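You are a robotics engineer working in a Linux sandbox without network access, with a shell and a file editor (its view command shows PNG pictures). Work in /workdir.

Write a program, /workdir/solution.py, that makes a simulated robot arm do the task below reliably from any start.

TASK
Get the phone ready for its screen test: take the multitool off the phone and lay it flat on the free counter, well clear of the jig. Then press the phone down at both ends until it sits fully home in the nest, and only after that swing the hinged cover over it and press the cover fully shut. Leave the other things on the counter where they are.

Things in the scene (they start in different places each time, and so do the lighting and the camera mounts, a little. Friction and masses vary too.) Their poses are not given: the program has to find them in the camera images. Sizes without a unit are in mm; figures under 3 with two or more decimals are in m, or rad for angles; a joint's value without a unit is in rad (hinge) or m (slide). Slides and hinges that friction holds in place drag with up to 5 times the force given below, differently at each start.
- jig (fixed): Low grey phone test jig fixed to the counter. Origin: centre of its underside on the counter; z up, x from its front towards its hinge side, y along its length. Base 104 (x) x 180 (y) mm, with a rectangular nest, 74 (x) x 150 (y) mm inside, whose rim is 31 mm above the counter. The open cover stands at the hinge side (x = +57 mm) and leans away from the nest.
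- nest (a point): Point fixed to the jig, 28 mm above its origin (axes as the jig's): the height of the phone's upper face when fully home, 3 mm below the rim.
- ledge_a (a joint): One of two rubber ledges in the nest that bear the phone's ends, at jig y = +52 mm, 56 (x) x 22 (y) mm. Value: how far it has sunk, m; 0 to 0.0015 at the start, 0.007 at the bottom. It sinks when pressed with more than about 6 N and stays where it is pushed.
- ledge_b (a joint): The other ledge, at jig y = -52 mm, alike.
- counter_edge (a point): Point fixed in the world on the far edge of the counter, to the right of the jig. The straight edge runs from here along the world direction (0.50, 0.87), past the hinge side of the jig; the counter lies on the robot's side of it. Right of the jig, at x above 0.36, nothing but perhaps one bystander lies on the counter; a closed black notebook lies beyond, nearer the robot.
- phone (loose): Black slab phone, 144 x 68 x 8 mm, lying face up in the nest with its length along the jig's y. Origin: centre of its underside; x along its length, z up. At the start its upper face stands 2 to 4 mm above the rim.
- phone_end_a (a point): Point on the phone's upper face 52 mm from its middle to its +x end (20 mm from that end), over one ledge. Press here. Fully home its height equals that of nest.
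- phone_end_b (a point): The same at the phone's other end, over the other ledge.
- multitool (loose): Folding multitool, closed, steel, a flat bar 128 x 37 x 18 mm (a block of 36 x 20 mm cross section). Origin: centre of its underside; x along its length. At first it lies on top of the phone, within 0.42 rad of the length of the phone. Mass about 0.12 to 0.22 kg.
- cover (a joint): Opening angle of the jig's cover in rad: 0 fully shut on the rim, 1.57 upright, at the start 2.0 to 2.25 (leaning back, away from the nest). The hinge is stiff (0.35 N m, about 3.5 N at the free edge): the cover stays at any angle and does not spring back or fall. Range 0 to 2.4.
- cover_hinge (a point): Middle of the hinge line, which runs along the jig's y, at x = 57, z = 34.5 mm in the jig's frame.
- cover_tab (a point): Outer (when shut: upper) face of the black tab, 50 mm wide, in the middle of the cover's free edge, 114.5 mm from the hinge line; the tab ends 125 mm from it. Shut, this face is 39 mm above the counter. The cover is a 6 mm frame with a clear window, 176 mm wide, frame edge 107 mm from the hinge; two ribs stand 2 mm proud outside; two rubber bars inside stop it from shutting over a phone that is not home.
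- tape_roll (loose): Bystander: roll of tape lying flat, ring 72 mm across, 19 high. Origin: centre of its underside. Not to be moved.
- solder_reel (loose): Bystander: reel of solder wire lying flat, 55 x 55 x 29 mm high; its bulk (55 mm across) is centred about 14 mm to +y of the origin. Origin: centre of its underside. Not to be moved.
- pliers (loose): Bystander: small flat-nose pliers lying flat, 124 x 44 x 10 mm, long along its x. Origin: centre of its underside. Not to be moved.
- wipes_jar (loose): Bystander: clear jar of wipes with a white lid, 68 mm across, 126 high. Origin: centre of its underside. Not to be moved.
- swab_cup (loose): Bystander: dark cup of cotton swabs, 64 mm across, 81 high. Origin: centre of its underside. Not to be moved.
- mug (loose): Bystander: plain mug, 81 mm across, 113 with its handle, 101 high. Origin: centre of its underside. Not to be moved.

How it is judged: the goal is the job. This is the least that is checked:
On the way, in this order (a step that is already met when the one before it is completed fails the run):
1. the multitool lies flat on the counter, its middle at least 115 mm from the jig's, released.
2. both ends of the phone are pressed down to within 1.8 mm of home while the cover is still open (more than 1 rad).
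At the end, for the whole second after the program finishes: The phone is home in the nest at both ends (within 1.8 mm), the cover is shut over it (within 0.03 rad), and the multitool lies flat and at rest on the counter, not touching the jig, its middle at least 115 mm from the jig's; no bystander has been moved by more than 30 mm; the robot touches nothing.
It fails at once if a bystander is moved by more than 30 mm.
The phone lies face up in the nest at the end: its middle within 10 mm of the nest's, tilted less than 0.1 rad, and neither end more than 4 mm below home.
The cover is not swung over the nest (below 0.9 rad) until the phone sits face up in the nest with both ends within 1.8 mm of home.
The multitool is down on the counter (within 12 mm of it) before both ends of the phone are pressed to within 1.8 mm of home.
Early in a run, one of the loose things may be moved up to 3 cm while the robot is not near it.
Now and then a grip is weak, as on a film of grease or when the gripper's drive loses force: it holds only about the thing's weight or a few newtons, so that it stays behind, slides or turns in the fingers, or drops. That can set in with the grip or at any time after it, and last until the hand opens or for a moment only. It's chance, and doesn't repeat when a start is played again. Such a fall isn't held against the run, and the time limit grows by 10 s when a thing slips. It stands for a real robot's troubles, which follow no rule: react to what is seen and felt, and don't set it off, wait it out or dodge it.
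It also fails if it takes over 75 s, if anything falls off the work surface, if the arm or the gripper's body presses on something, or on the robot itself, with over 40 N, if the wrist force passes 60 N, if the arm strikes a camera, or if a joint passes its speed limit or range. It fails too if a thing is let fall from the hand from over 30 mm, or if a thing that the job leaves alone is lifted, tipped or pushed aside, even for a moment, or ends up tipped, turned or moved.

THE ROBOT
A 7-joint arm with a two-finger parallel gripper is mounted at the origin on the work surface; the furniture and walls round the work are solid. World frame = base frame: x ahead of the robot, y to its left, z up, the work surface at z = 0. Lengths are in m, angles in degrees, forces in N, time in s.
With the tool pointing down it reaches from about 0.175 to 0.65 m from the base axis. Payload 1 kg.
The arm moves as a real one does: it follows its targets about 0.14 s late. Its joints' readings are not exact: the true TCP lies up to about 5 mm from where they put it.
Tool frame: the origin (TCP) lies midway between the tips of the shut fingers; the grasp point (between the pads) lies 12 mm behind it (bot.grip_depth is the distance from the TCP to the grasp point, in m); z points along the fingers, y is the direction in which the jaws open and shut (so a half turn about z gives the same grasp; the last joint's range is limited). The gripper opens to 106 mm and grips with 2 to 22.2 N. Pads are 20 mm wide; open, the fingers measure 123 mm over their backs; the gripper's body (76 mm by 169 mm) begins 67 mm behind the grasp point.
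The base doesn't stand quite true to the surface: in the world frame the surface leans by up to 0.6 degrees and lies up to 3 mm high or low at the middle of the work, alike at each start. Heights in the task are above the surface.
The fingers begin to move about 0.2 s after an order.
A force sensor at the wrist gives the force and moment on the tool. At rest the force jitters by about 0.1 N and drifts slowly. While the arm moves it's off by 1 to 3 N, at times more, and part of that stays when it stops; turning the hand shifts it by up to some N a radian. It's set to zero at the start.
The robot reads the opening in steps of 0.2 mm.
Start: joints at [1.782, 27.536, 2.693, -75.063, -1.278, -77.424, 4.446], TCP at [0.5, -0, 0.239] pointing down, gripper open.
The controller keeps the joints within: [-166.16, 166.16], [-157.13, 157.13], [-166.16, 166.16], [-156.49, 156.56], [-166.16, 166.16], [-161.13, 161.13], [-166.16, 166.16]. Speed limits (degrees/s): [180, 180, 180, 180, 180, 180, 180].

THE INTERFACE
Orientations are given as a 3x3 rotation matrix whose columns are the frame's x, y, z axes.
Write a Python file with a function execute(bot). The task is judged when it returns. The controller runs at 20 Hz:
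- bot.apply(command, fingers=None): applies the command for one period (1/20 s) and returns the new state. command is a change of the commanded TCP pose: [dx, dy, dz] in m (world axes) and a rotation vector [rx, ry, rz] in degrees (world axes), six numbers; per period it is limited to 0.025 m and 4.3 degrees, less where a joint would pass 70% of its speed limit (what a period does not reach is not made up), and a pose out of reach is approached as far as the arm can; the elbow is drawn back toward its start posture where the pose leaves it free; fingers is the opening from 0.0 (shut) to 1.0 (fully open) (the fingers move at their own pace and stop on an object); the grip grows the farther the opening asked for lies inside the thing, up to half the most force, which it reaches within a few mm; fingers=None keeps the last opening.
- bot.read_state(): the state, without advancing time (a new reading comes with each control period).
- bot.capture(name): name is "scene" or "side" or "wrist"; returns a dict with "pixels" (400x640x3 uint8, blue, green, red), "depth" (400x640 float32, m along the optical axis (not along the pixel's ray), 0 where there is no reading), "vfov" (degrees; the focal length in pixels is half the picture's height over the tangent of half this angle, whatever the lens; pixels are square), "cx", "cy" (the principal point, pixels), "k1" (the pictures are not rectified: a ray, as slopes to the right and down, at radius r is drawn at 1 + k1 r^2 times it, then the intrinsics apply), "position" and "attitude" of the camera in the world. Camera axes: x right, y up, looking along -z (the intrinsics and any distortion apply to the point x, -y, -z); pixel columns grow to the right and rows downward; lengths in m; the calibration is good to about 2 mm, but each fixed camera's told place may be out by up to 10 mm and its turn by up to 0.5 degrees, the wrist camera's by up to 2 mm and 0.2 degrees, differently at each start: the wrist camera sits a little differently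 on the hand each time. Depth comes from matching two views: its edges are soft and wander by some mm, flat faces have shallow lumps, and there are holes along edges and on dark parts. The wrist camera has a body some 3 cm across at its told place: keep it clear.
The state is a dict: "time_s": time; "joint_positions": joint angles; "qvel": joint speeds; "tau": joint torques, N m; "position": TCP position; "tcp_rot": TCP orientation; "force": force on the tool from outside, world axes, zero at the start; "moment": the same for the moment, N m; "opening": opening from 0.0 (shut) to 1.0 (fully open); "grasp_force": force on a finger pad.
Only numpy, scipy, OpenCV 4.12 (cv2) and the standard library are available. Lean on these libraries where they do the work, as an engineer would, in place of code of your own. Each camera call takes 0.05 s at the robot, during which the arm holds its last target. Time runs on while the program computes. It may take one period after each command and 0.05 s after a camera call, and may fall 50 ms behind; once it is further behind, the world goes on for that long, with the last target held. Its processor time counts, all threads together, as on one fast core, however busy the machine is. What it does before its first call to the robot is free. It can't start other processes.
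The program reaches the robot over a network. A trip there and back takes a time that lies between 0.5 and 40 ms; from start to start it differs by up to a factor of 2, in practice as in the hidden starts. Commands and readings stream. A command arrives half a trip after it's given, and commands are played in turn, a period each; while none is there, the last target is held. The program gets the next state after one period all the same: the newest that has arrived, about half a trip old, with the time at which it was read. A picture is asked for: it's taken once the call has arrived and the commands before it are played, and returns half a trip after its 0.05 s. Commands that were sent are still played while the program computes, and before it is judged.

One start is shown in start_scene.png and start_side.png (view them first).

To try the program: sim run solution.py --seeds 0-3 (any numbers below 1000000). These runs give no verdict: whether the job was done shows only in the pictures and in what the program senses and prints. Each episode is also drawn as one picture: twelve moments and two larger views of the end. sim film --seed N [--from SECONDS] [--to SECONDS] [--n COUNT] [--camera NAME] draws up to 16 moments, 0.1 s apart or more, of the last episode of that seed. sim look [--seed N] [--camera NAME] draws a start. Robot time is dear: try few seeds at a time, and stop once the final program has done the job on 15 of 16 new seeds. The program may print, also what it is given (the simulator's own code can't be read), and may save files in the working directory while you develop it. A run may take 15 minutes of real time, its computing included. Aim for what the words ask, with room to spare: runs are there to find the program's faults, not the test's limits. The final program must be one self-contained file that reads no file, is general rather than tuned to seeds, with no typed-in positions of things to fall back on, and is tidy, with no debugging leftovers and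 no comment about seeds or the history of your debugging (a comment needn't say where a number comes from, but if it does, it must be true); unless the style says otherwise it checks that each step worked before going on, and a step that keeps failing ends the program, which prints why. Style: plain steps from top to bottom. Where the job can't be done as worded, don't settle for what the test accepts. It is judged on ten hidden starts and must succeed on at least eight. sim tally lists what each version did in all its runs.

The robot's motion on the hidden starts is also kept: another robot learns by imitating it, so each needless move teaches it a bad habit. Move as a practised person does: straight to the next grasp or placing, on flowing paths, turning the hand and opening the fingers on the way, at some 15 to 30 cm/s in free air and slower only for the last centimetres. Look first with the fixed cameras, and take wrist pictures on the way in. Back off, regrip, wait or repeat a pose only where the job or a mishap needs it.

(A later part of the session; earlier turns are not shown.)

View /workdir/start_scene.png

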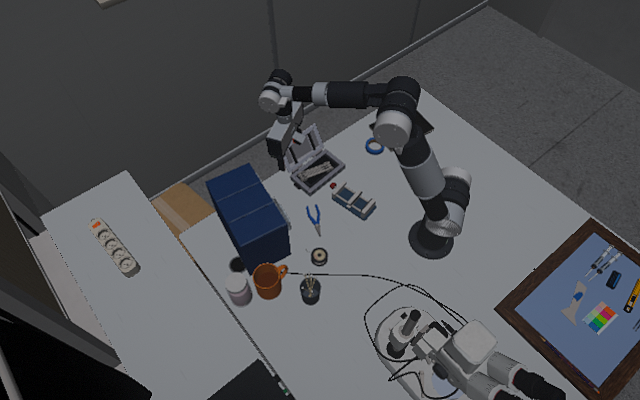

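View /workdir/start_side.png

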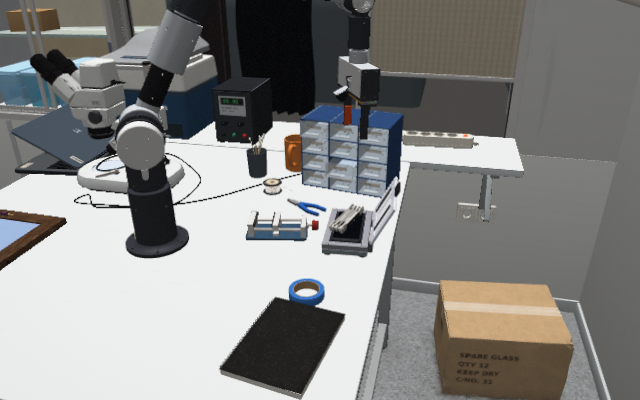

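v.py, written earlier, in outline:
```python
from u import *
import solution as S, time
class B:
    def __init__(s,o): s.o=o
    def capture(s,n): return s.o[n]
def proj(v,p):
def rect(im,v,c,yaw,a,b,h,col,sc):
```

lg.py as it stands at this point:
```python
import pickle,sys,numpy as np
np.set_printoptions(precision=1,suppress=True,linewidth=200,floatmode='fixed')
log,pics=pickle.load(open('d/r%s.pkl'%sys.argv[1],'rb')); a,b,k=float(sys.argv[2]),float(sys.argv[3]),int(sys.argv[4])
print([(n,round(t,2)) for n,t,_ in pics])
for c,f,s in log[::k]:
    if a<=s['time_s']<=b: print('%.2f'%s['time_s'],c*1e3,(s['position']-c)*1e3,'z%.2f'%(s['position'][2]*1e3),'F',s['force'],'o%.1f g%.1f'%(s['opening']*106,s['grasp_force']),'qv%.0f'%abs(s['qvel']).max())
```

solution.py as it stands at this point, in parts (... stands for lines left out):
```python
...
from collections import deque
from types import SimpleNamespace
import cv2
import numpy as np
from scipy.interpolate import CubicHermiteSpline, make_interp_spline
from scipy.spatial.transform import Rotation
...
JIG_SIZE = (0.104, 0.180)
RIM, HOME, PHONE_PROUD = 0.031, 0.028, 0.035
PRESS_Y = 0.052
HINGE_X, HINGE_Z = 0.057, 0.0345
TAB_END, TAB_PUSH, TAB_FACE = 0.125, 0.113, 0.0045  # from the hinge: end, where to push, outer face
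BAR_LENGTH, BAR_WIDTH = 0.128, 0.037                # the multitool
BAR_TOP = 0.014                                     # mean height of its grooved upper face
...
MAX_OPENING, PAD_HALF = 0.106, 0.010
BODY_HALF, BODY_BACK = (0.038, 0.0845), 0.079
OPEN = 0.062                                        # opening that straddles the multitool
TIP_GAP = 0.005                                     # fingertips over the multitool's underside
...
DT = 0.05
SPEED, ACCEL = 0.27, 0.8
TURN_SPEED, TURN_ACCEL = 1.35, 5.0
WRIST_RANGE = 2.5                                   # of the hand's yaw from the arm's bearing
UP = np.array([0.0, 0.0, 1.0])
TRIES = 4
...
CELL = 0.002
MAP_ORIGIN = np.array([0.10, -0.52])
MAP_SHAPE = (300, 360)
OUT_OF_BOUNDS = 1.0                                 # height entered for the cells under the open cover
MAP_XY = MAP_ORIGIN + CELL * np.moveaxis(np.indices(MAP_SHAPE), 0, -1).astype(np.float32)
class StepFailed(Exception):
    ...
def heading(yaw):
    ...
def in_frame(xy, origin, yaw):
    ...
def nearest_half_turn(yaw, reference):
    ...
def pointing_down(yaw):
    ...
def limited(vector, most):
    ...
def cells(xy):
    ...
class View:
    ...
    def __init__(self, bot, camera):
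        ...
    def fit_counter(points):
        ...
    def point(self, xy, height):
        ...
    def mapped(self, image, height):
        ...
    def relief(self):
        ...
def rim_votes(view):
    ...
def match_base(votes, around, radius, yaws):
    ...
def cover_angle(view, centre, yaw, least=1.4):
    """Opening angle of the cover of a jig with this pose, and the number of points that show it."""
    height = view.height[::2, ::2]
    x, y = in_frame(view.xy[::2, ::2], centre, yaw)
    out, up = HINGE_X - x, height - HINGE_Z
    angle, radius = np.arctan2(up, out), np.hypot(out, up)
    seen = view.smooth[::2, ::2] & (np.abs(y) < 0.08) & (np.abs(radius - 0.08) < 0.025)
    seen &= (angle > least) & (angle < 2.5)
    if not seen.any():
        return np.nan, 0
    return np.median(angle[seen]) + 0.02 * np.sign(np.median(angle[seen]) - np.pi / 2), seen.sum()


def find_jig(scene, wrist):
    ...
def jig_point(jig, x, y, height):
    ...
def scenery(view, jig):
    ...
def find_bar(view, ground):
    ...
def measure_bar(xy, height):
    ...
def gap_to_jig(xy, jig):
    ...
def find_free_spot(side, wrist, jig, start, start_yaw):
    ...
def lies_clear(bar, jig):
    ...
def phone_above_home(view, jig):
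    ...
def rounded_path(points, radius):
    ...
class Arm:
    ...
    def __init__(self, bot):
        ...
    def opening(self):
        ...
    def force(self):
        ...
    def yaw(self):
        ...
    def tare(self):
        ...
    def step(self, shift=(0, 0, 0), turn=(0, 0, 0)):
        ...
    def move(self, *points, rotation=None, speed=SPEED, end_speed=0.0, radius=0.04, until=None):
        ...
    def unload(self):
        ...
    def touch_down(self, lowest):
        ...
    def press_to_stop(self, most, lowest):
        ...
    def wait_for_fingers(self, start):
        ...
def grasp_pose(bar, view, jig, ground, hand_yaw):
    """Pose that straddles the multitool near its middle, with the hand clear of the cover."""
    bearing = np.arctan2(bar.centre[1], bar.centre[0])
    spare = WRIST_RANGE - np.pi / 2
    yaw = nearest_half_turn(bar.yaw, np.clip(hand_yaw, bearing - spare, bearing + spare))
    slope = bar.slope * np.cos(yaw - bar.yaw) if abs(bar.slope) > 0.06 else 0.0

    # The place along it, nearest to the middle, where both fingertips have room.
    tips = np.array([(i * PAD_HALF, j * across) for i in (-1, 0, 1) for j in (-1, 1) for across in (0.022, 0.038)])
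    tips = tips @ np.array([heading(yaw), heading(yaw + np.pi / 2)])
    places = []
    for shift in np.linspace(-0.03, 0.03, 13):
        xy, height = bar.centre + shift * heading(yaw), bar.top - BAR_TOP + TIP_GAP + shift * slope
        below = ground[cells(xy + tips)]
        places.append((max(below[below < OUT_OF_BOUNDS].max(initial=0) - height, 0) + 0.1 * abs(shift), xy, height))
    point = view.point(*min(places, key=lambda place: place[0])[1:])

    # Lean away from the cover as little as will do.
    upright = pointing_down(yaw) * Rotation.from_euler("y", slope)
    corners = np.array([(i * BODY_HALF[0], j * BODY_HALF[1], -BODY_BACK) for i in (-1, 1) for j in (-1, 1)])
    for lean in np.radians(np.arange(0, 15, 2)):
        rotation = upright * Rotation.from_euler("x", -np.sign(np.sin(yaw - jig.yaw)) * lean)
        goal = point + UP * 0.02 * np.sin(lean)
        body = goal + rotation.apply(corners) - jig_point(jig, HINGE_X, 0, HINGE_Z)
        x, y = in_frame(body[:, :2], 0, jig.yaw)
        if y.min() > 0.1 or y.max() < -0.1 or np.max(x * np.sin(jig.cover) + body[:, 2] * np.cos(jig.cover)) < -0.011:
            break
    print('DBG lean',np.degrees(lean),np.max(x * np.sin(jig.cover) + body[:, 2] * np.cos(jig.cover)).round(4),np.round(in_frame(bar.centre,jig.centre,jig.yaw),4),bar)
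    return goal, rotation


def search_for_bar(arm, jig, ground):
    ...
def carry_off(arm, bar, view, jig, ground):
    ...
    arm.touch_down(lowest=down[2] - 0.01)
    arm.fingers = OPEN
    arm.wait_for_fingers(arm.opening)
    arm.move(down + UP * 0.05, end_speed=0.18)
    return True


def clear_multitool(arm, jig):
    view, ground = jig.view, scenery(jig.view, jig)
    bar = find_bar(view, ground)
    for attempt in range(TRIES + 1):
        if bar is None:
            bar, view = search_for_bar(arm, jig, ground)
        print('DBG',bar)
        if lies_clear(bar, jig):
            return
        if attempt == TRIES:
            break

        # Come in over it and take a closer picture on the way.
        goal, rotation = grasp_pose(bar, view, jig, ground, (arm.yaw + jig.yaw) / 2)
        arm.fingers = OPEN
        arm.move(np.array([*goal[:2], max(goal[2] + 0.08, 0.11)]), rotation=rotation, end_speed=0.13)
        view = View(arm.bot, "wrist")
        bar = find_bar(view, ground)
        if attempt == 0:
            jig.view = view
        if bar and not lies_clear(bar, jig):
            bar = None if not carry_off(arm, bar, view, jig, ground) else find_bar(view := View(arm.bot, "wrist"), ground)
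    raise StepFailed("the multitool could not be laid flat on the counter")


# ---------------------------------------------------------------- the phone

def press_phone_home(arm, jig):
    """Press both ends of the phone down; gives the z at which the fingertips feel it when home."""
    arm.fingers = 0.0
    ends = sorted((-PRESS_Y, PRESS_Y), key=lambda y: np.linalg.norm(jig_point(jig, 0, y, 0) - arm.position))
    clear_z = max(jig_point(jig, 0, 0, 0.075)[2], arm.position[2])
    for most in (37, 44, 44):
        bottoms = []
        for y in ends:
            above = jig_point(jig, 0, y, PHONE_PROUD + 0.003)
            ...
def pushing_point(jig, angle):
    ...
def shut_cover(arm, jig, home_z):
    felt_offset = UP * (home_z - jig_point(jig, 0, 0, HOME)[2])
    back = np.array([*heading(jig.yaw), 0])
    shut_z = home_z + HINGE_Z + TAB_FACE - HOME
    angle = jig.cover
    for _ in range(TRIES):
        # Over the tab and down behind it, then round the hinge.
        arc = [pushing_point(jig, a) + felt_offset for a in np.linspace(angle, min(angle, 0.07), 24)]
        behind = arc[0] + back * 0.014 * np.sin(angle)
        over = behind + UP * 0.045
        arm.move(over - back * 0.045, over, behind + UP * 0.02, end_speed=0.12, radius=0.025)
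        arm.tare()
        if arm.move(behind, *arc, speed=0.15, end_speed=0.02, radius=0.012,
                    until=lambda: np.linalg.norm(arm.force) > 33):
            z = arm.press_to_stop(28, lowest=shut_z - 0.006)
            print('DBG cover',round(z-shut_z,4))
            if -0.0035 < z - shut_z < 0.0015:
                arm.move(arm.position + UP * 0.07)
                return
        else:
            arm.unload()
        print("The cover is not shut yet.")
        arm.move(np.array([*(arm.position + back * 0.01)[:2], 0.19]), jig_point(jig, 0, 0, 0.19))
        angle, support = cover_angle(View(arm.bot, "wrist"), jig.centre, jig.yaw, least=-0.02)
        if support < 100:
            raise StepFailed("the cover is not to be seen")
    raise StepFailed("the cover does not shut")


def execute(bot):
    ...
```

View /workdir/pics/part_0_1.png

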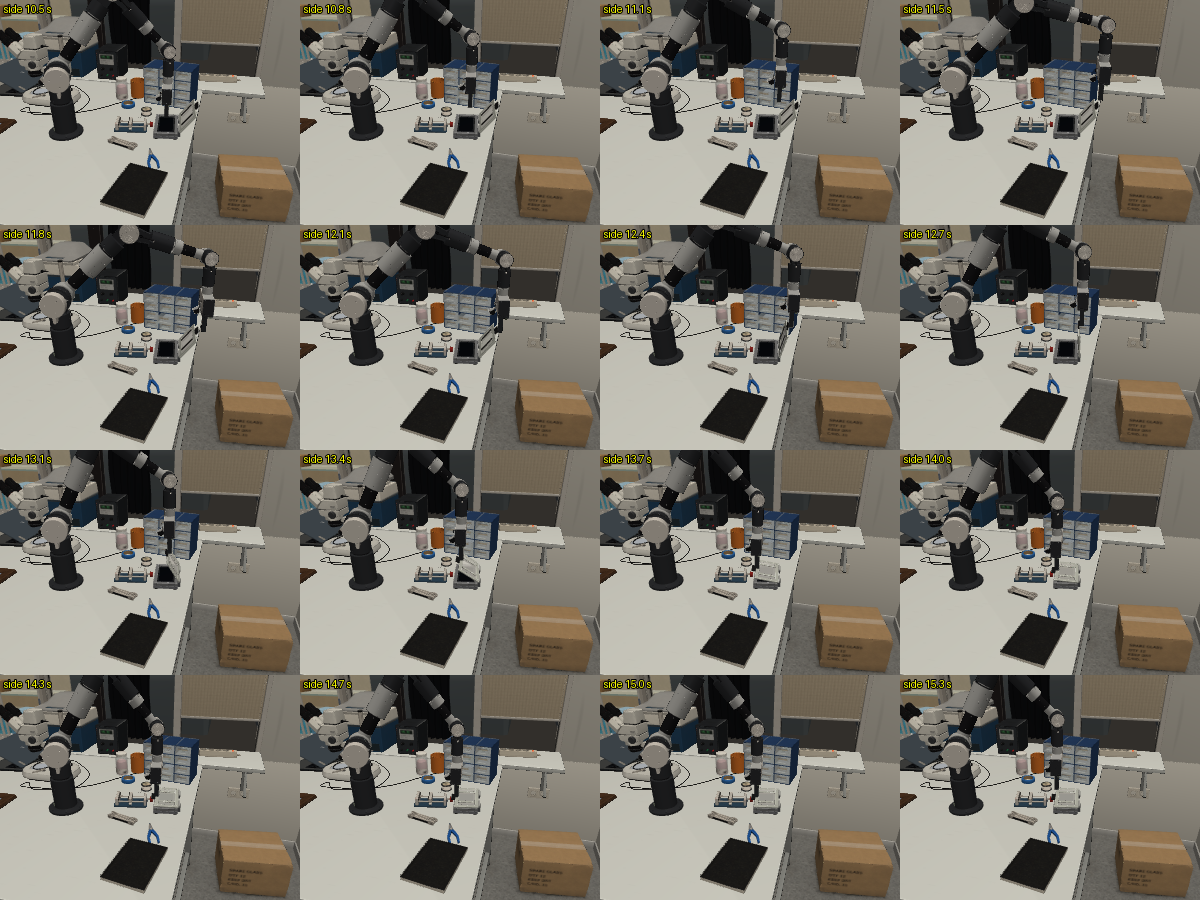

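```bash
cd /workdir; python3 - <<'E'
s=open('solution.py').read()
a=s.index("def clear_multitool"); b=s.index("# ---------------------------------------------------------------- the phone")
s=s[:a]+'''def clear_multitool(arm, jig):
    """Move the multitool until a picture shows it flat on the counter and clear of the jig."""
    view, ground = jig.view, scenery(jig.view, jig)
    bar = find_bar(view, ground)
    if bar is None:
        bar, view = search_for_bar(arm, jig, ground)
    for attempt in range(TRIES):
        # Come in over it and take a closer picture on the way.
        goal, rotation = grasp_pose(bar, view, jig, ground, (arm.yaw + jig.yaw) / 2)
        arm.fingers = OPEN
        arm.move(np.array([*goal[:2], max(goal[2] + 0.08, 0.11)]), rotation=rotation, end_speed=0.13)
        view = View(arm.bot, "wrist")
        bar = find_bar(view, ground)
        if attempt == 0:
            jig.view = view  # the nearer picture gives truer heights

        if bar and not lies_clear(bar, jig):
            laid = carry_off(arm, bar, view, jig, ground)
            bar = None
            if laid:
                view = View(arm.bot, "wrist")
                bar = find_bar(view, ground)
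        if bar is None:
            bar, view = search_for_bar(arm, jig, ground)
        print('DBG',bar)
        if lies_clear(bar, jig):
            return
    raise StepFailed("the multitool could not be laid flat on the counter")


'''+s[b:]
s=s.replace('''    return np.median(angle[seen]) + 0.02 * np.sign(np.median(angle[seen]) - np.pi / 2), seen.sum()
''','''    face = np.median(angle[seen])
    return face + 0.02 * np.sign(face - np.pi / 2), seen.sum()  # the hinge lies behind the face in view
''')
s=s.replace("min(angle, 0.07)","min(angle, 0.04)").replace("press_to_stop(28","press_to_stop(26")
s=s.replace("np.round(in_frame(bar.centre,jig.centre,jig.yaw),4),bar)","np.round(in_frame(bar.centre,jig.centre,jig.yaw),4),np.round([bar.length,bar.width,bar.top,bar.slope,bar.yaw],3))")
s=s.replace("print('DBG',bar)","print('DBG after',bar.centre.round(3),np.round([bar.length,bar.width,bar.top,bar.slope,bar.yaw],3))")
open('solution.py','w').write(s)
E
./go 4-9
```

```text
seed 4: ran (15.7 s, 0.06 s of it while the program computed)
  peaks (forces smoothed over 0.04 s; joint_speed as a share of its limit): {'wrist_N': 29.82, 'joint_speed': 0.44}
  printed:
    DBG jig [ 0.4619 -0.0963] -48.0 2.104
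    DBG lean 0.0 -0.016 [ 0.0012 -0.0012] [ 0.127  0.035  0.046 -0.004  0.712]
    DBG lean 0.0 -0.0153 [0.0022 0.0023] [ 0.122  0.034  0.047 -0.001  0.703]
    DBG after [ 0.215 -0.155] [0.122 0.034 0.014 0.001 0.183]
    DBG press [0.0292 0.0295] 0.0259 [0.0005 0.0005]
    DBG cover -0.0008
    Done: the multitool is on the counter, the phone is home and the cover is shut.
    LOG 61839 t=14.4
seed 5: ran (18.24 s, 0.06 s of it while the program computed)
  peaks (forces smoothed over 0.04 s; joint_speed as a share of its limit): {'wrist_N': 29.76, 'joint_speed': 0.41}
  printed:
    DBG jig [ 0.4574 -0.0602] -40.5 2.113
    DBG lean 0.0 -0.0231 [-0.0116  0.024 ] [ 0.126  0.034  0.046 -0.009  0.652]
    DBG lean 0.0 -0.0227 [-0.0106  0.0272] [ 0.121  0.033  0.047 -0.006  0.664]
    The multitool slipped from the fingers.
    DBG after [ 0.466 -0.035] [ 0.122  0.034  0.047 -0.003  0.629]
    DBG lean 0.0 -0.021 [-0.0094  0.0247] [ 0.122  0.034  0.047 -0.003  0.629]
    DBG lean 0.0 -0.0222 [-0.0105  0.0232] [ 0.126  0.034  0.047 -0.005  0.634]
    DBG after [ 0.279 -0.196] [ 0.123  0.034  0.014 -0.004  3.   ]
    DBG press [0.0291 0.0294] 0.0266 [0.0004 0.0004]
    DBG cover -0.0008
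    Done: the multitool is on the counter, the phone is home and the cover is shut.
    LOG 27784 t=16.9
seed 6: ran (16.47 s, 0.07 s of it while the program computed)
  peaks (forces smoothed over 0.04 s; joint_speed as a share of its limit): {'wrist_N': 31.31, 'joint_speed': 0.48}
  printed:
    DBG jig [ 0.4534 -0.1406] -8.0 2.058
    DBG lean 0.0 -0.0116 [-0.0043  0.0134] [ 0.124  0.036  0.048 -0.002  1.77 ]
    DBG lean 0.0 -0.0115 [-0.0044  0.0137] [ 0.123  0.034  0.048 -0.018  1.784]
    DBG after [ 0.251 -0.163] [ 0.122  0.033  0.014 -0.018  3.096]
    DBG press [0.0299 0.0291] 0.0313 [0.0003 0.0004]
    DBG cover -0.0012
    Done: the multitool is on the counter, the phone is home and the cover is shut.
    LOG 42648 t=15.2
seed 7: ran (15.55 s, 0.06 s of it while the program computed)
  peaks (forces smoothed over 0.04 s; joint_speed as a share of its limit): {'wrist_N': 31.23, 'joint_speed': 0.48}
  printed:
    DBG jig [ 0.453  -0.0675] -28.5 2.198
    DBG lean 0.0 -0.0304 [-0.013  -0.0074] [0.125 0.035 0.047 0.001 0.79 ]
    DBG lean 0.0 -0.0285 [-0.0104 -0.0057] [0.124 0.034 0.047 0.008 0.793]
    DBG after [ 0.302 -0.187] [ 0.122  0.034  0.014 -0.004  2.631]
    DBG press [0.0293 0.0293] 0.0275 [0.0005 0.0004]
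    DBG cover -0.001
    Done: the multitool is on the counter, the phone is home and the cover is shut.
    LOG 16181 t=14.2
seed 8: ran (15.8 s, 0.06 s of it while the program computed)
  peaks (forces smoothed over 0.04 s; joint_speed as a share of its limit): {'wrist_N': 30.49, 'joint_speed': 0.43}
  printed:
    DBG jig [ 0.4455 -0.0373] -18.0 2.033
    DBG lean 0.0 -0.0174 [-0.0116 -0.0004] [0.122 0.036 0.048 0.003 1.068]
    DBG lean 0.0 -0.016 [-0.0106  0.0013] [0.121 0.033 0.047 0.003 1.054]
    DBG after [ 0.39  -0.218] [ 0.122  0.033  0.014 -0.004  2.893]
    DBG press [0.0294 0.0291] 0.0304 [0.0005 0.0005]
    DBG cover -0.0011
    Done: the multitool is on the counter, the phone is home and the cover is shut.
    LOG 28748 t=14.5
seed 9: ran (16.45 s, 0.07 s of it while the program computed)
  peaks (forces smoothed over 0.04 s; joint_speed as a share of its limit): {'wrist_N': 30.73, 'joint_speed': 0.41}
  printed:
    DBG jig [ 0.4634 -0.0656] -44.0 2.162
    DBG lean 0.0 -0.0198 [-0.0024  0.0052] [ 0.125  0.037  0.047 -0.01   0.598]
    DBG lean 0.0 -0.0184 [-0.0003  0.0089] [ 0.122  0.033  0.048 -0.009  0.588]
    DBG after [ 0.221 -0.156] [ 0.121  0.034  0.014 -0.003  2.951]
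    DBG press [0.0294 0.0295] 0.0314 [0.0005 0.0003]
    DBG cover -0.001
    Done: the multitool is on the counter, the phone is home and the cover is shut.
    LOG 05842 t=15.1
seed 4 drawn, picture: /workdir/pics/film_13_4.png
seed 5 drawn, picture: /workdir/pics/film_13_5.png
seed 6 drawn, picture: /workdir/pics/film_13_6.png
seed 7 drawn, picture: /workdir/pics/film_13_7.png
seed 8 drawn, picture: /workdir/pics/film_13_8.png
seed 9 drawn, picture: /workdir/pics/film_13_9.png
6 run
```

```bash
cd /workdir; cat > an.py <<'E'
from v import *
import sys
from scipy.spatial import cKDTree
np.set_printoptions(precision=1,suppress=True,linewidth=200)
for k in sys.argv[1:]:
    log,pics=pickle.load(open('d/r%s.pkl'%k,'rb'))
    P,ok=cloud(pics[1][2]); w=S.View(B({'wrist':pics[1][2]}),'wrist'); jig=S.find_jig(S.View(B({'scene':pics[0][2]}),'scene'),w)
    x,y=S.in_frame(P[...,:2],jig.centre,jig.yaw)
    p=P[ok&w.smooth&(P[...,2]>.06)&(P[...,2]<.23)&(y>.11)&(P[...,0]>.35)&(P[...,1]>0.06)][::5]
    p=p[cKDTree(p).query(p,8)[0][:,-1]<.008]
    best=(1,0);bc=(1,0)
    for c,f,s in log:
        q=(p-s['position'])@s['tcp_rot']
        d=np.linalg.norm(np.maximum(abs(q-[0,0,-.13])-[.038,.0845,.051],0),axis=1).min(); best=min(best,(d,s['time_s']))
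        bc=min(bc,(np.linalg.norm(q-[.079,-.021,-.148],axis=1).min()-.02,s['time_s']))
    print(k,'body %.0f @%.1f cam %.0f @%.1f'%(best[0]*1e3,best[1],bc[0]*1e3,bc[1]),'j7',np.array([min(s['joint_positions'][6] for _,_,s in log),max(s['joint_positions'][6] for _,_,s in log)]),'j4max %.0f'%max(s['joint_positions'][3] for _,_,s in log),'enderr',(log[-1][2]['position']-log[-1][0])[:2]*1e3)
    ev=[];on=None
    for c,f,s in log:
        F=np.linalg.norm(s['force'])
        if F>4.5: on=[s['time_s'],0,0] if on is None else on; on[1]=s['time_s']; on[2]=max(on[2],F)
        elif on: ev.append('%.1f-%.1f:%.0fN'%tuple(on)); on=None
    print('    ',ev)
E
python3 an.py 61839 27784 42648 16181 28748 05842; python3 lg.py 27784 1.5 6 1
```

View /workdir/pics/film_13_8.png

```text
61839 body 67 @9.6 cam 105 @2.0 j7 [-54.1  41.3] j4max -59 enderr [ 1.  -1.2]
     ['4.5-4.6:16N', '7.1-7.8:25N', '8.7-9.5:23N', '11.2-14.0:30N']
27784 body 45 @12.1 cam 56 @1.9 j7 [-36.9  37.9] j4max -61 enderr [ 0.9 -1.1]
     ['7.0-7.1:11N', '9.5-10.2:27N', '11.2-12.1:23N', '13.8-16.5:30N']
42648 body 96 @0.8 cam 133 @10.5 j7 [-27.2  58.6] j4max -54 enderr [ 0.6 -3.7]
     ['4.7-4.8:12N', '7.4-8.4:22N', '9.5-10.6:23N', '12.2-14.8:32N']
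16181 body 49 @9.3 cam 94 @9.4 j7 [-48.2  26.6] j4max -57 enderr [ 1.  -1.3]
     ['4.2-4.3:10N', '6.6-7.4:25N', '8.4-9.4:23N', '11.0-13.8:32N']
28748 body 36 @9.8 cam 55 @9.7 j7 [-57.8  20.1] j4max -63 enderr [ 0.9 -1.2]
     ['4.5-4.6:8N', '7.0-7.7:20N', '8.8-9.8:22N', '11.5-14.1:31N']
05842 body 42 @10.3 cam 72 @2.0 j7 [-35.4  41.5] j4max -59 enderr [ 1.2 -1.6]
     ['4.4-4.6:12N', '7.2-8.1:26N', '9.3-10.4:22N', '12.1-14.8:30N']
[('scene', 0.06), ('wrist', 0.12), ('wrist', 0.99), ('side', 1.75), ('wrist', 3.27), ('wrist', 3.63), ('side', 4.4), ('wrist', 7.92), ('wrist', 12.47)]
1.54 [467.0 -32.7  39.9] [ 2.6 -0.9 19.4] z59.29 F [ 0.2 -0.9 -0.4] o62.0 g0.0 qv20
1.59 [467.0 -32.7  37.3] [ 2.4 -0.7 15.1] z52.39 F [0.1 0.1 0.0] o62.0 g0.0 qv17
1.64 [467.0 -32.7  36.5] [ 2.0 -0.7 10.1] z46.58 F [ 0.2  0.3 -0.8] o62.0 g0.0 qv14
1.69 [467.0 -32.7  36.5] [ 1.5 -0.9  5.8] z42.27 F [-0.0 -0.3 -0.6] o62.0 g0.0 qv9
1.80 [467.0 -32.7  36.5] [ 1.0 -1.3  1.8] z38.27 F [-0.5 -0.5 -0.1] o62.0 g0.0 qv3
1.85 [467.0 -32.7  36.5] [ 1.2 -1.3  1.5] z37.99 F [-0.1 -0.5 -0.2] o62.0 g0.0 qv2
1.90 [467.0 -32.7  36.5] [ 1.3 -1.3  1.4] z37.85 F [-0.1 -0.3  0.2] o57.1 g0.0 qv2
1.95 [467.0 -32.7  36.5] [ 1.0 -1.3  1.2] z37.63 F [-0.5 -0.3  0.1] o45.6 g0.0 qv2
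2.00 [467.0 -32.7  36.5] [ 0.5 -1.1  0.9] z37.37 F [-0.2 -1.1 -0.7] o35.4 g11.1 qv8
2.05 [467.0 -32.7  36.5] [ 0.7 -1.1  0.9] z37.35 F [0.1 0.1 1.4] o35.4 g11.1 qv2
2.10 [467.0 -32.7  37.4] [ 0.7 -1.2 -0.1] z37.35 F [ 0.1 -0.2  1.1] o35.4 g11.1 qv2
2.15 [466.9 -32.8  40.3] [ 0.8 -1.1 -2.9] z37.35 F [ 0.3 -0.0  1.1] o35.4 g11.1 qv2
2.20 [466.4 -33.2  45.0] [ 0.5 -0.8 -7.8] z37.24 F [-0.1  0.1 -0.0] o35.4 g5.6 qv5
2.25 [465.1 -34.2  51.5] [  0.3   0.3 -14.0] z37.51 F [-0.6 -0.2 -0.9] o35.4 g5.0 qv9
2.30 [462.2 -36.6  58.7] [  1.6   2.6 -19.0] z39.68 F [-0.2 -0.6 -1.0] o35.4 g4.9 qv12
2.35 [457.9 -40.0  64.3] [  5.4   5.6 -19.5] z44.78 F [-0.9  0.2 -0.9] o35.4 g4.9 qv14
2.40 [452.2 -44.5  68.3] [ 10.7   8.9 -16.6] z51.70 F [-0.2 -0.9 -0.2] o35.3 g4.9 qv18
2.45 [444.5 -50.7  70.9] [ 17.6  12.1 -11.8] z59.18 F [ 0.2 -0.8  1.1] o15.9 g0.0 qv19
2.50 [435.0 -58.3  71.8] [24.2 16.0 -6.4] z65.38 F [ 1.1 -0.1  1.6] o5.6 g0.0 qv18
2.55 [429.9 -62.5  73.4] [22.9 15.9 -4.2] z69.18 F [0.7 0.2 0.4] o1.9 g0.0 qv21
2.60 [426.8 -65.1  76.4] [17.2 12.4 -5.0] z71.34 F [ 0.6 -0.1  0.8] o0.6 g0.0 qv23
2.65 [425.5 -66.2  81.0] [10.4  6.8 -7.8] z73.19 F [-0.8 -1.2  0.7] o0.5 g0.0 qv17
2.70 [426.3 -65.8  87.5] [  4.4   1.9 -12.1] z75.47 F [-0.7 -0.8 -0.0] o0.5 g0.0 qv12
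2.75 [429.0 -64.0  95.3] [ -1.2  -1.9 -16.5] z78.76 F [-0.9 -0.6 -0.7] o3.9 g0.0 qv11
2.80 [433.3 -61.0 104.0] [ -6.7  -5.4 -20.6] z83.41 F [ 0.1 -0.6 -0.4] o14.7 g0.0 qv19
2.85 [438.8 -57.0 113.9] [-12.6  -8.8 -24.6] z89.30 F [-0.9 -0.1 -0.6] o28.3 g0.0 qv25
2.90 [444.2 -53.1 123.5] [-15.5 -11.6 -26.8] z96.69 F [ 0.1 -0.8 -0.7] o42.8 g0.0 qv31
2.95 [448.8 -49.8 131.6] [-15.9 -12.7 -26.1] z105.47 F [ 0.3 -0.7  0.0] o57.6 g0.0 qv35
3.00 [452.5 -47.1 138.2] [-14.2 -11.9 -23.5] z114.75 F [ 0.4 -1.8  0.3] o72.6 g0.0 qv34
3.05 [455.5 -45.0 143.4] [-11.8 -10.1 -19.8] z123.57 F [ 0.3 -0.4 -0.6] o87.6 g0.0 qv32
3.10 [457.5 -43.5 147.1] [ -9.4  -8.3 -15.7] z131.30 F [-0.2  0.2  0.7] o99.3 g0.0 qv28
3.15 [458.8 -42.6 149.3] [ -7.1  -6.7 -11.6] z137.71 F [-0.1 -1.0  0.6] o103.6 g0.0 qv23
3.20 [459.2 -42.3 150.0] [-4.7 -4.9 -7.3] z142.72 F [ 0.7 -0.8  1.1] o105.2 g0.0 qv17
3.32 [459.6 -41.9 148.2] [-1.7 -2.7  0.6] z148.80 F [-0.1 -0.7  0.8] o106.0 g0.0 qv5
3.37 [460.3 -41.2 144.6] [-2.2 -3.1  4.7] z149.35 F [-0.3 -0.1  0.2] o106.0 g0.0 qv1
3.42 [461.5 -40.0 139.2] [-3.0 -4.1 10.2] z149.38 F [-1.1 -0.4  0.1] o106.0 g0.0 qv5
3.47 [463.0 -38.5 131.9] [-3.2 -5.2 16.3] z148.21 F [-1.4 -0.7 -0.0] o106.0 g0.0 qv9
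3.52 [464.8 -36.8 123.3] [-2.4 -6.2 21.6] z144.91 F [ 0.4 -0.2  0.7] o102.6 g0.0 qv15
3.57 [466.3 -35.3 116.3] [-2.8 -6.1 22.8] z139.06 F [ 0.3 -0.5  1.0] o91.8 g0.0 qv18
3.68 [467.4 -34.2 109.2] [-2.5 -2.8 12.3] z121.47 F [ 0.6  0.5 -1.0] o66.0 g0.0 qv11
3.73 [467.8 -33.6 101.8] [-2.8 -2.4 15.6] z117.38 F [-0.5  0.5 -1.3] o63.4 g0.0 qv12
3.78 [467.3 -33.9  94.4] [ 0.3 -2.7 20.2] z114.61 F [ 0.1 -1.1  0.8] o62.4 g0.0 qv19
3.83 [465.9 -34.8  87.2] [ 3.5 -1.5 22.1] z109.27 F [ 1.0 -1.5  0.2] o62.1 g0.0 qv19
3.88 [465.1 -35.3  79.9] [ 3.6  0.5 21.7] z101.54 F [ 0.4  0.1 -0.3] o62.1 g0.0 qv21
3.93 [464.7 -35.6  72.5] [ 2.9  1.2 21.5] z93.91 F [-0.6 -0.8  0.2] o62.0 g0.0 qv22
3.98 [464.5 -35.7  65.0] [ 2.4  0.3 21.9] z86.96 F [ 0.8 -0.1  0.7] o62.0 g0.0 qv23
4.03 [464.5 -35.7  57.6] [ 1.9 -0.7 22.2] z79.87 F [ 0.8 -1.1  0.9] o62.0 g0.0 qv23
4.08 [464.5 -35.7  50.3] [ 1.5 -0.9 22.1] z72.41 F [ 0.7 -0.4  0.2] o62.0 g0.0 qv22
4.13 [464.5 -35.7  44.3] [ 1.3 -0.8 20.6] z64.91 F [-0.7  0.4 -0.5] o62.0 g0.0 qv22
4.18 [464.5 -35.7  40.0] [ 1.2 -0.7 17.5] z57.56 F [ 0.3 -0.3  0.1] o62.0 g0.0 qv20
4.23 [464.5 -35.7  37.4] [ 0.9 -0.7 13.2] z50.68 F [ 0.1 -0.4  0.3] o62.0 g0.0 qv17
4.28 [464.5 -35.7  36.6] [ 0.4 -0.7  8.3] z44.90 F [-0.1 -0.3 -0.0] o62.0 g0.0 qv13
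4.33 [464.5 -35.7  36.6] [ 0.1 -0.7  4.2] z40.77 F [0.0 0.0 0.1] o62.0 g0.0 qv9
4.45 [464.5 -35.7  36.6] [ 0.3 -1.1  0.9] z37.47 F [0.2 0.1 0.6] o62.0 g0.0 qv2
4.50 [464.5 -35.7  36.6] [ 0.7 -1.2  0.9] z37.46 F [ 0.2 -0.0  0.4] o62.0 g0.0 qv1
4.55 [464.5 -35.7  36.6] [ 0.8 -1.2  0.9] z37.46 F [ 0.3 -0.3  0.6] o55.4 g0.0 qv1
4.60 [464.5 -35.7  36.6] [ 0.7 -1.2  0.8] z37.39 F [ 0.0 -0.3  0.6] o43.4 g0.0 qv1
4.65 [464.5 -35.7  36.6] [ 0.5 -1.1  0.7] z37.27 F [ 0.3 -0.5 -0.8] o35.4 g11.1 qv1
4.70 [464.5 -35.7  36.6] [ 0.6 -1.1  0.7] z37.23 F [ 0.3 -0.3  1.3] o35.4 g11.1 qv1
4.75 [464.4 -35.8  37.5] [ 0.5 -1.2 -0.3] z37.24 F [ 0.3 -0.3  0.7] o35.4 g11.1 qv1
4.80 [464.3 -35.9  40.4] [ 0.6 -1.1 -3.2] z37.23 F [ 0.6 -0.1  0.4] o35.4 g11.1 qv1
4.85 [463.9 -36.2  45.2] [ 0.7 -0.7 -8.0] z37.23 F [ 0.5  0.0 -0.2] o35.4 g11.1 qv3
4.90 [462.5 -37.3  51.7] [  0.2   0.5 -14.3] z37.47 F [ 0.4  0.3 -2.0] o35.4 g11.1 qv10
4.95 [459.6 -39.8  59.0] [  0.7   3.0 -19.6] z39.40 F [-1.1  0.6 -2.7] o35.4 g11.1 qv13
5.00 [455.4 -43.3  64.4] [  4.3   5.9 -20.0] z44.33 F [-0.9  0.6 -2.7] o35.4 g11.1 qv14
5.05 [449.5 -48.2  68.5] [ 10.5   9.2 -16.9] z51.57 F [ 0.2  1.3 -2.0] o35.4 g11.1 qv18
5.10 [442.0 -54.4  71.0] [ 17.0  12.7 -11.9] z59.08 F [ 0.7  1.7 -1.0] o35.4 g11.1 qv18
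5.15 [433.0 -61.8  71.8] [23.4 16.6 -6.6] z65.20 F [2.3 1.0 0.3] o35.4 g11.1 qv18
5.20 [422.9 -70.3  71.8] [27.5 20.3 -2.6] z69.24 F [ 1.3  0.5 -0.4] o35.4 g11.1 qv20
5.25 [412.6 -78.7  71.8] [29.1 22.4 -0.5] z71.32 F [ 0.5  0.9 -0.6] o35.4 g11.1 qv25
5.30 [402.4 -87.2  71.8] [30.0 23.0  0.5] z72.29 F [ 1.1 -0.7 -2.5] o35.4 g11.1 qv27
5.35 [392.2 -95.7  71.8] [30.5 23.2  1.0] z72.89 F [ 0.5  1.0 -2.1] o35.4 g11.1 qv28
5.40 [ 382.0 -104.1   71.8] [30.7 23.2  1.4] z73.22 F [ 0.5  0.3 -2.1] o35.4 g11.1 qv28
5.45 [ 371.8 -112.6   71.8] [30.8 23.3  1.5] z73.37 F [ 0.3  0.2 -3.1] o35.4 g11.1 qv27
5.50 [ 361.5 -121.1   71.8] [30.9 23.3  1.6] z73.48 F [-0.1  0.4 -1.3] o35.4 g11.1 qv26
5.55 [ 351.3 -129.6   71.8] [31.0 23.2  1.7] z73.59 F [ 1.2 -0.2 -2.4] o35.4 g11.1 qv25
5.60 [ 341.1 -138.0   71.8] [31.1 23.2  1.8] z73.68 F [ 1.5  0.0 -2.0] o35.4 g11.1 qv23
5.65 [ 330.9 -146.5   71.8] [31.1 23.2  1.9] z73.74 F [-0.8 -0.1 -2.1] o35.4 g11.1 qv22
5.70 [ 320.7 -155.0   71.8] [31.2 23.1  2.0] z73.80 F [ 0.8 -0.7 -1.4] o35.4 g11.1 qv22
5.75 [ 310.5 -163.4   71.8] [31.2 23.1  2.0] z73.86 F [ 0.6  1.1 -1.2] o35.4 g11.1 qv23
5.80 [ 301.3 -171.0   71.4] [30.3 22.2  2.5] z73.90 F [ 0.1 -0.8 -0.3] o35.4 g11.1 qv25
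5.85 [ 293.1 -177.9   69.1] [28.3 20.5  4.8] z73.93 F [ 1.2 -0.9  0.6] o35.4 g11.1 qv26
5.90 [ 286.8 -183.0   65.2] [24.8 17.4  8.6] z73.74 F [-0.5 -0.6 -0.3] o35.4 g11.1 qv26
5.95 [ 282.4 -186.7   60.1] [20.6 13.4 12.6] z72.69 F [-0.9 -0.6 -0.1] o35.4 g11.1 qv25
6.00 [ 279.1 -189.4   53.2] [16.3  9.6 17.1] z70.32 F [-0.1 -1.1 -1.1] o35.4 g11.1 qv23
```

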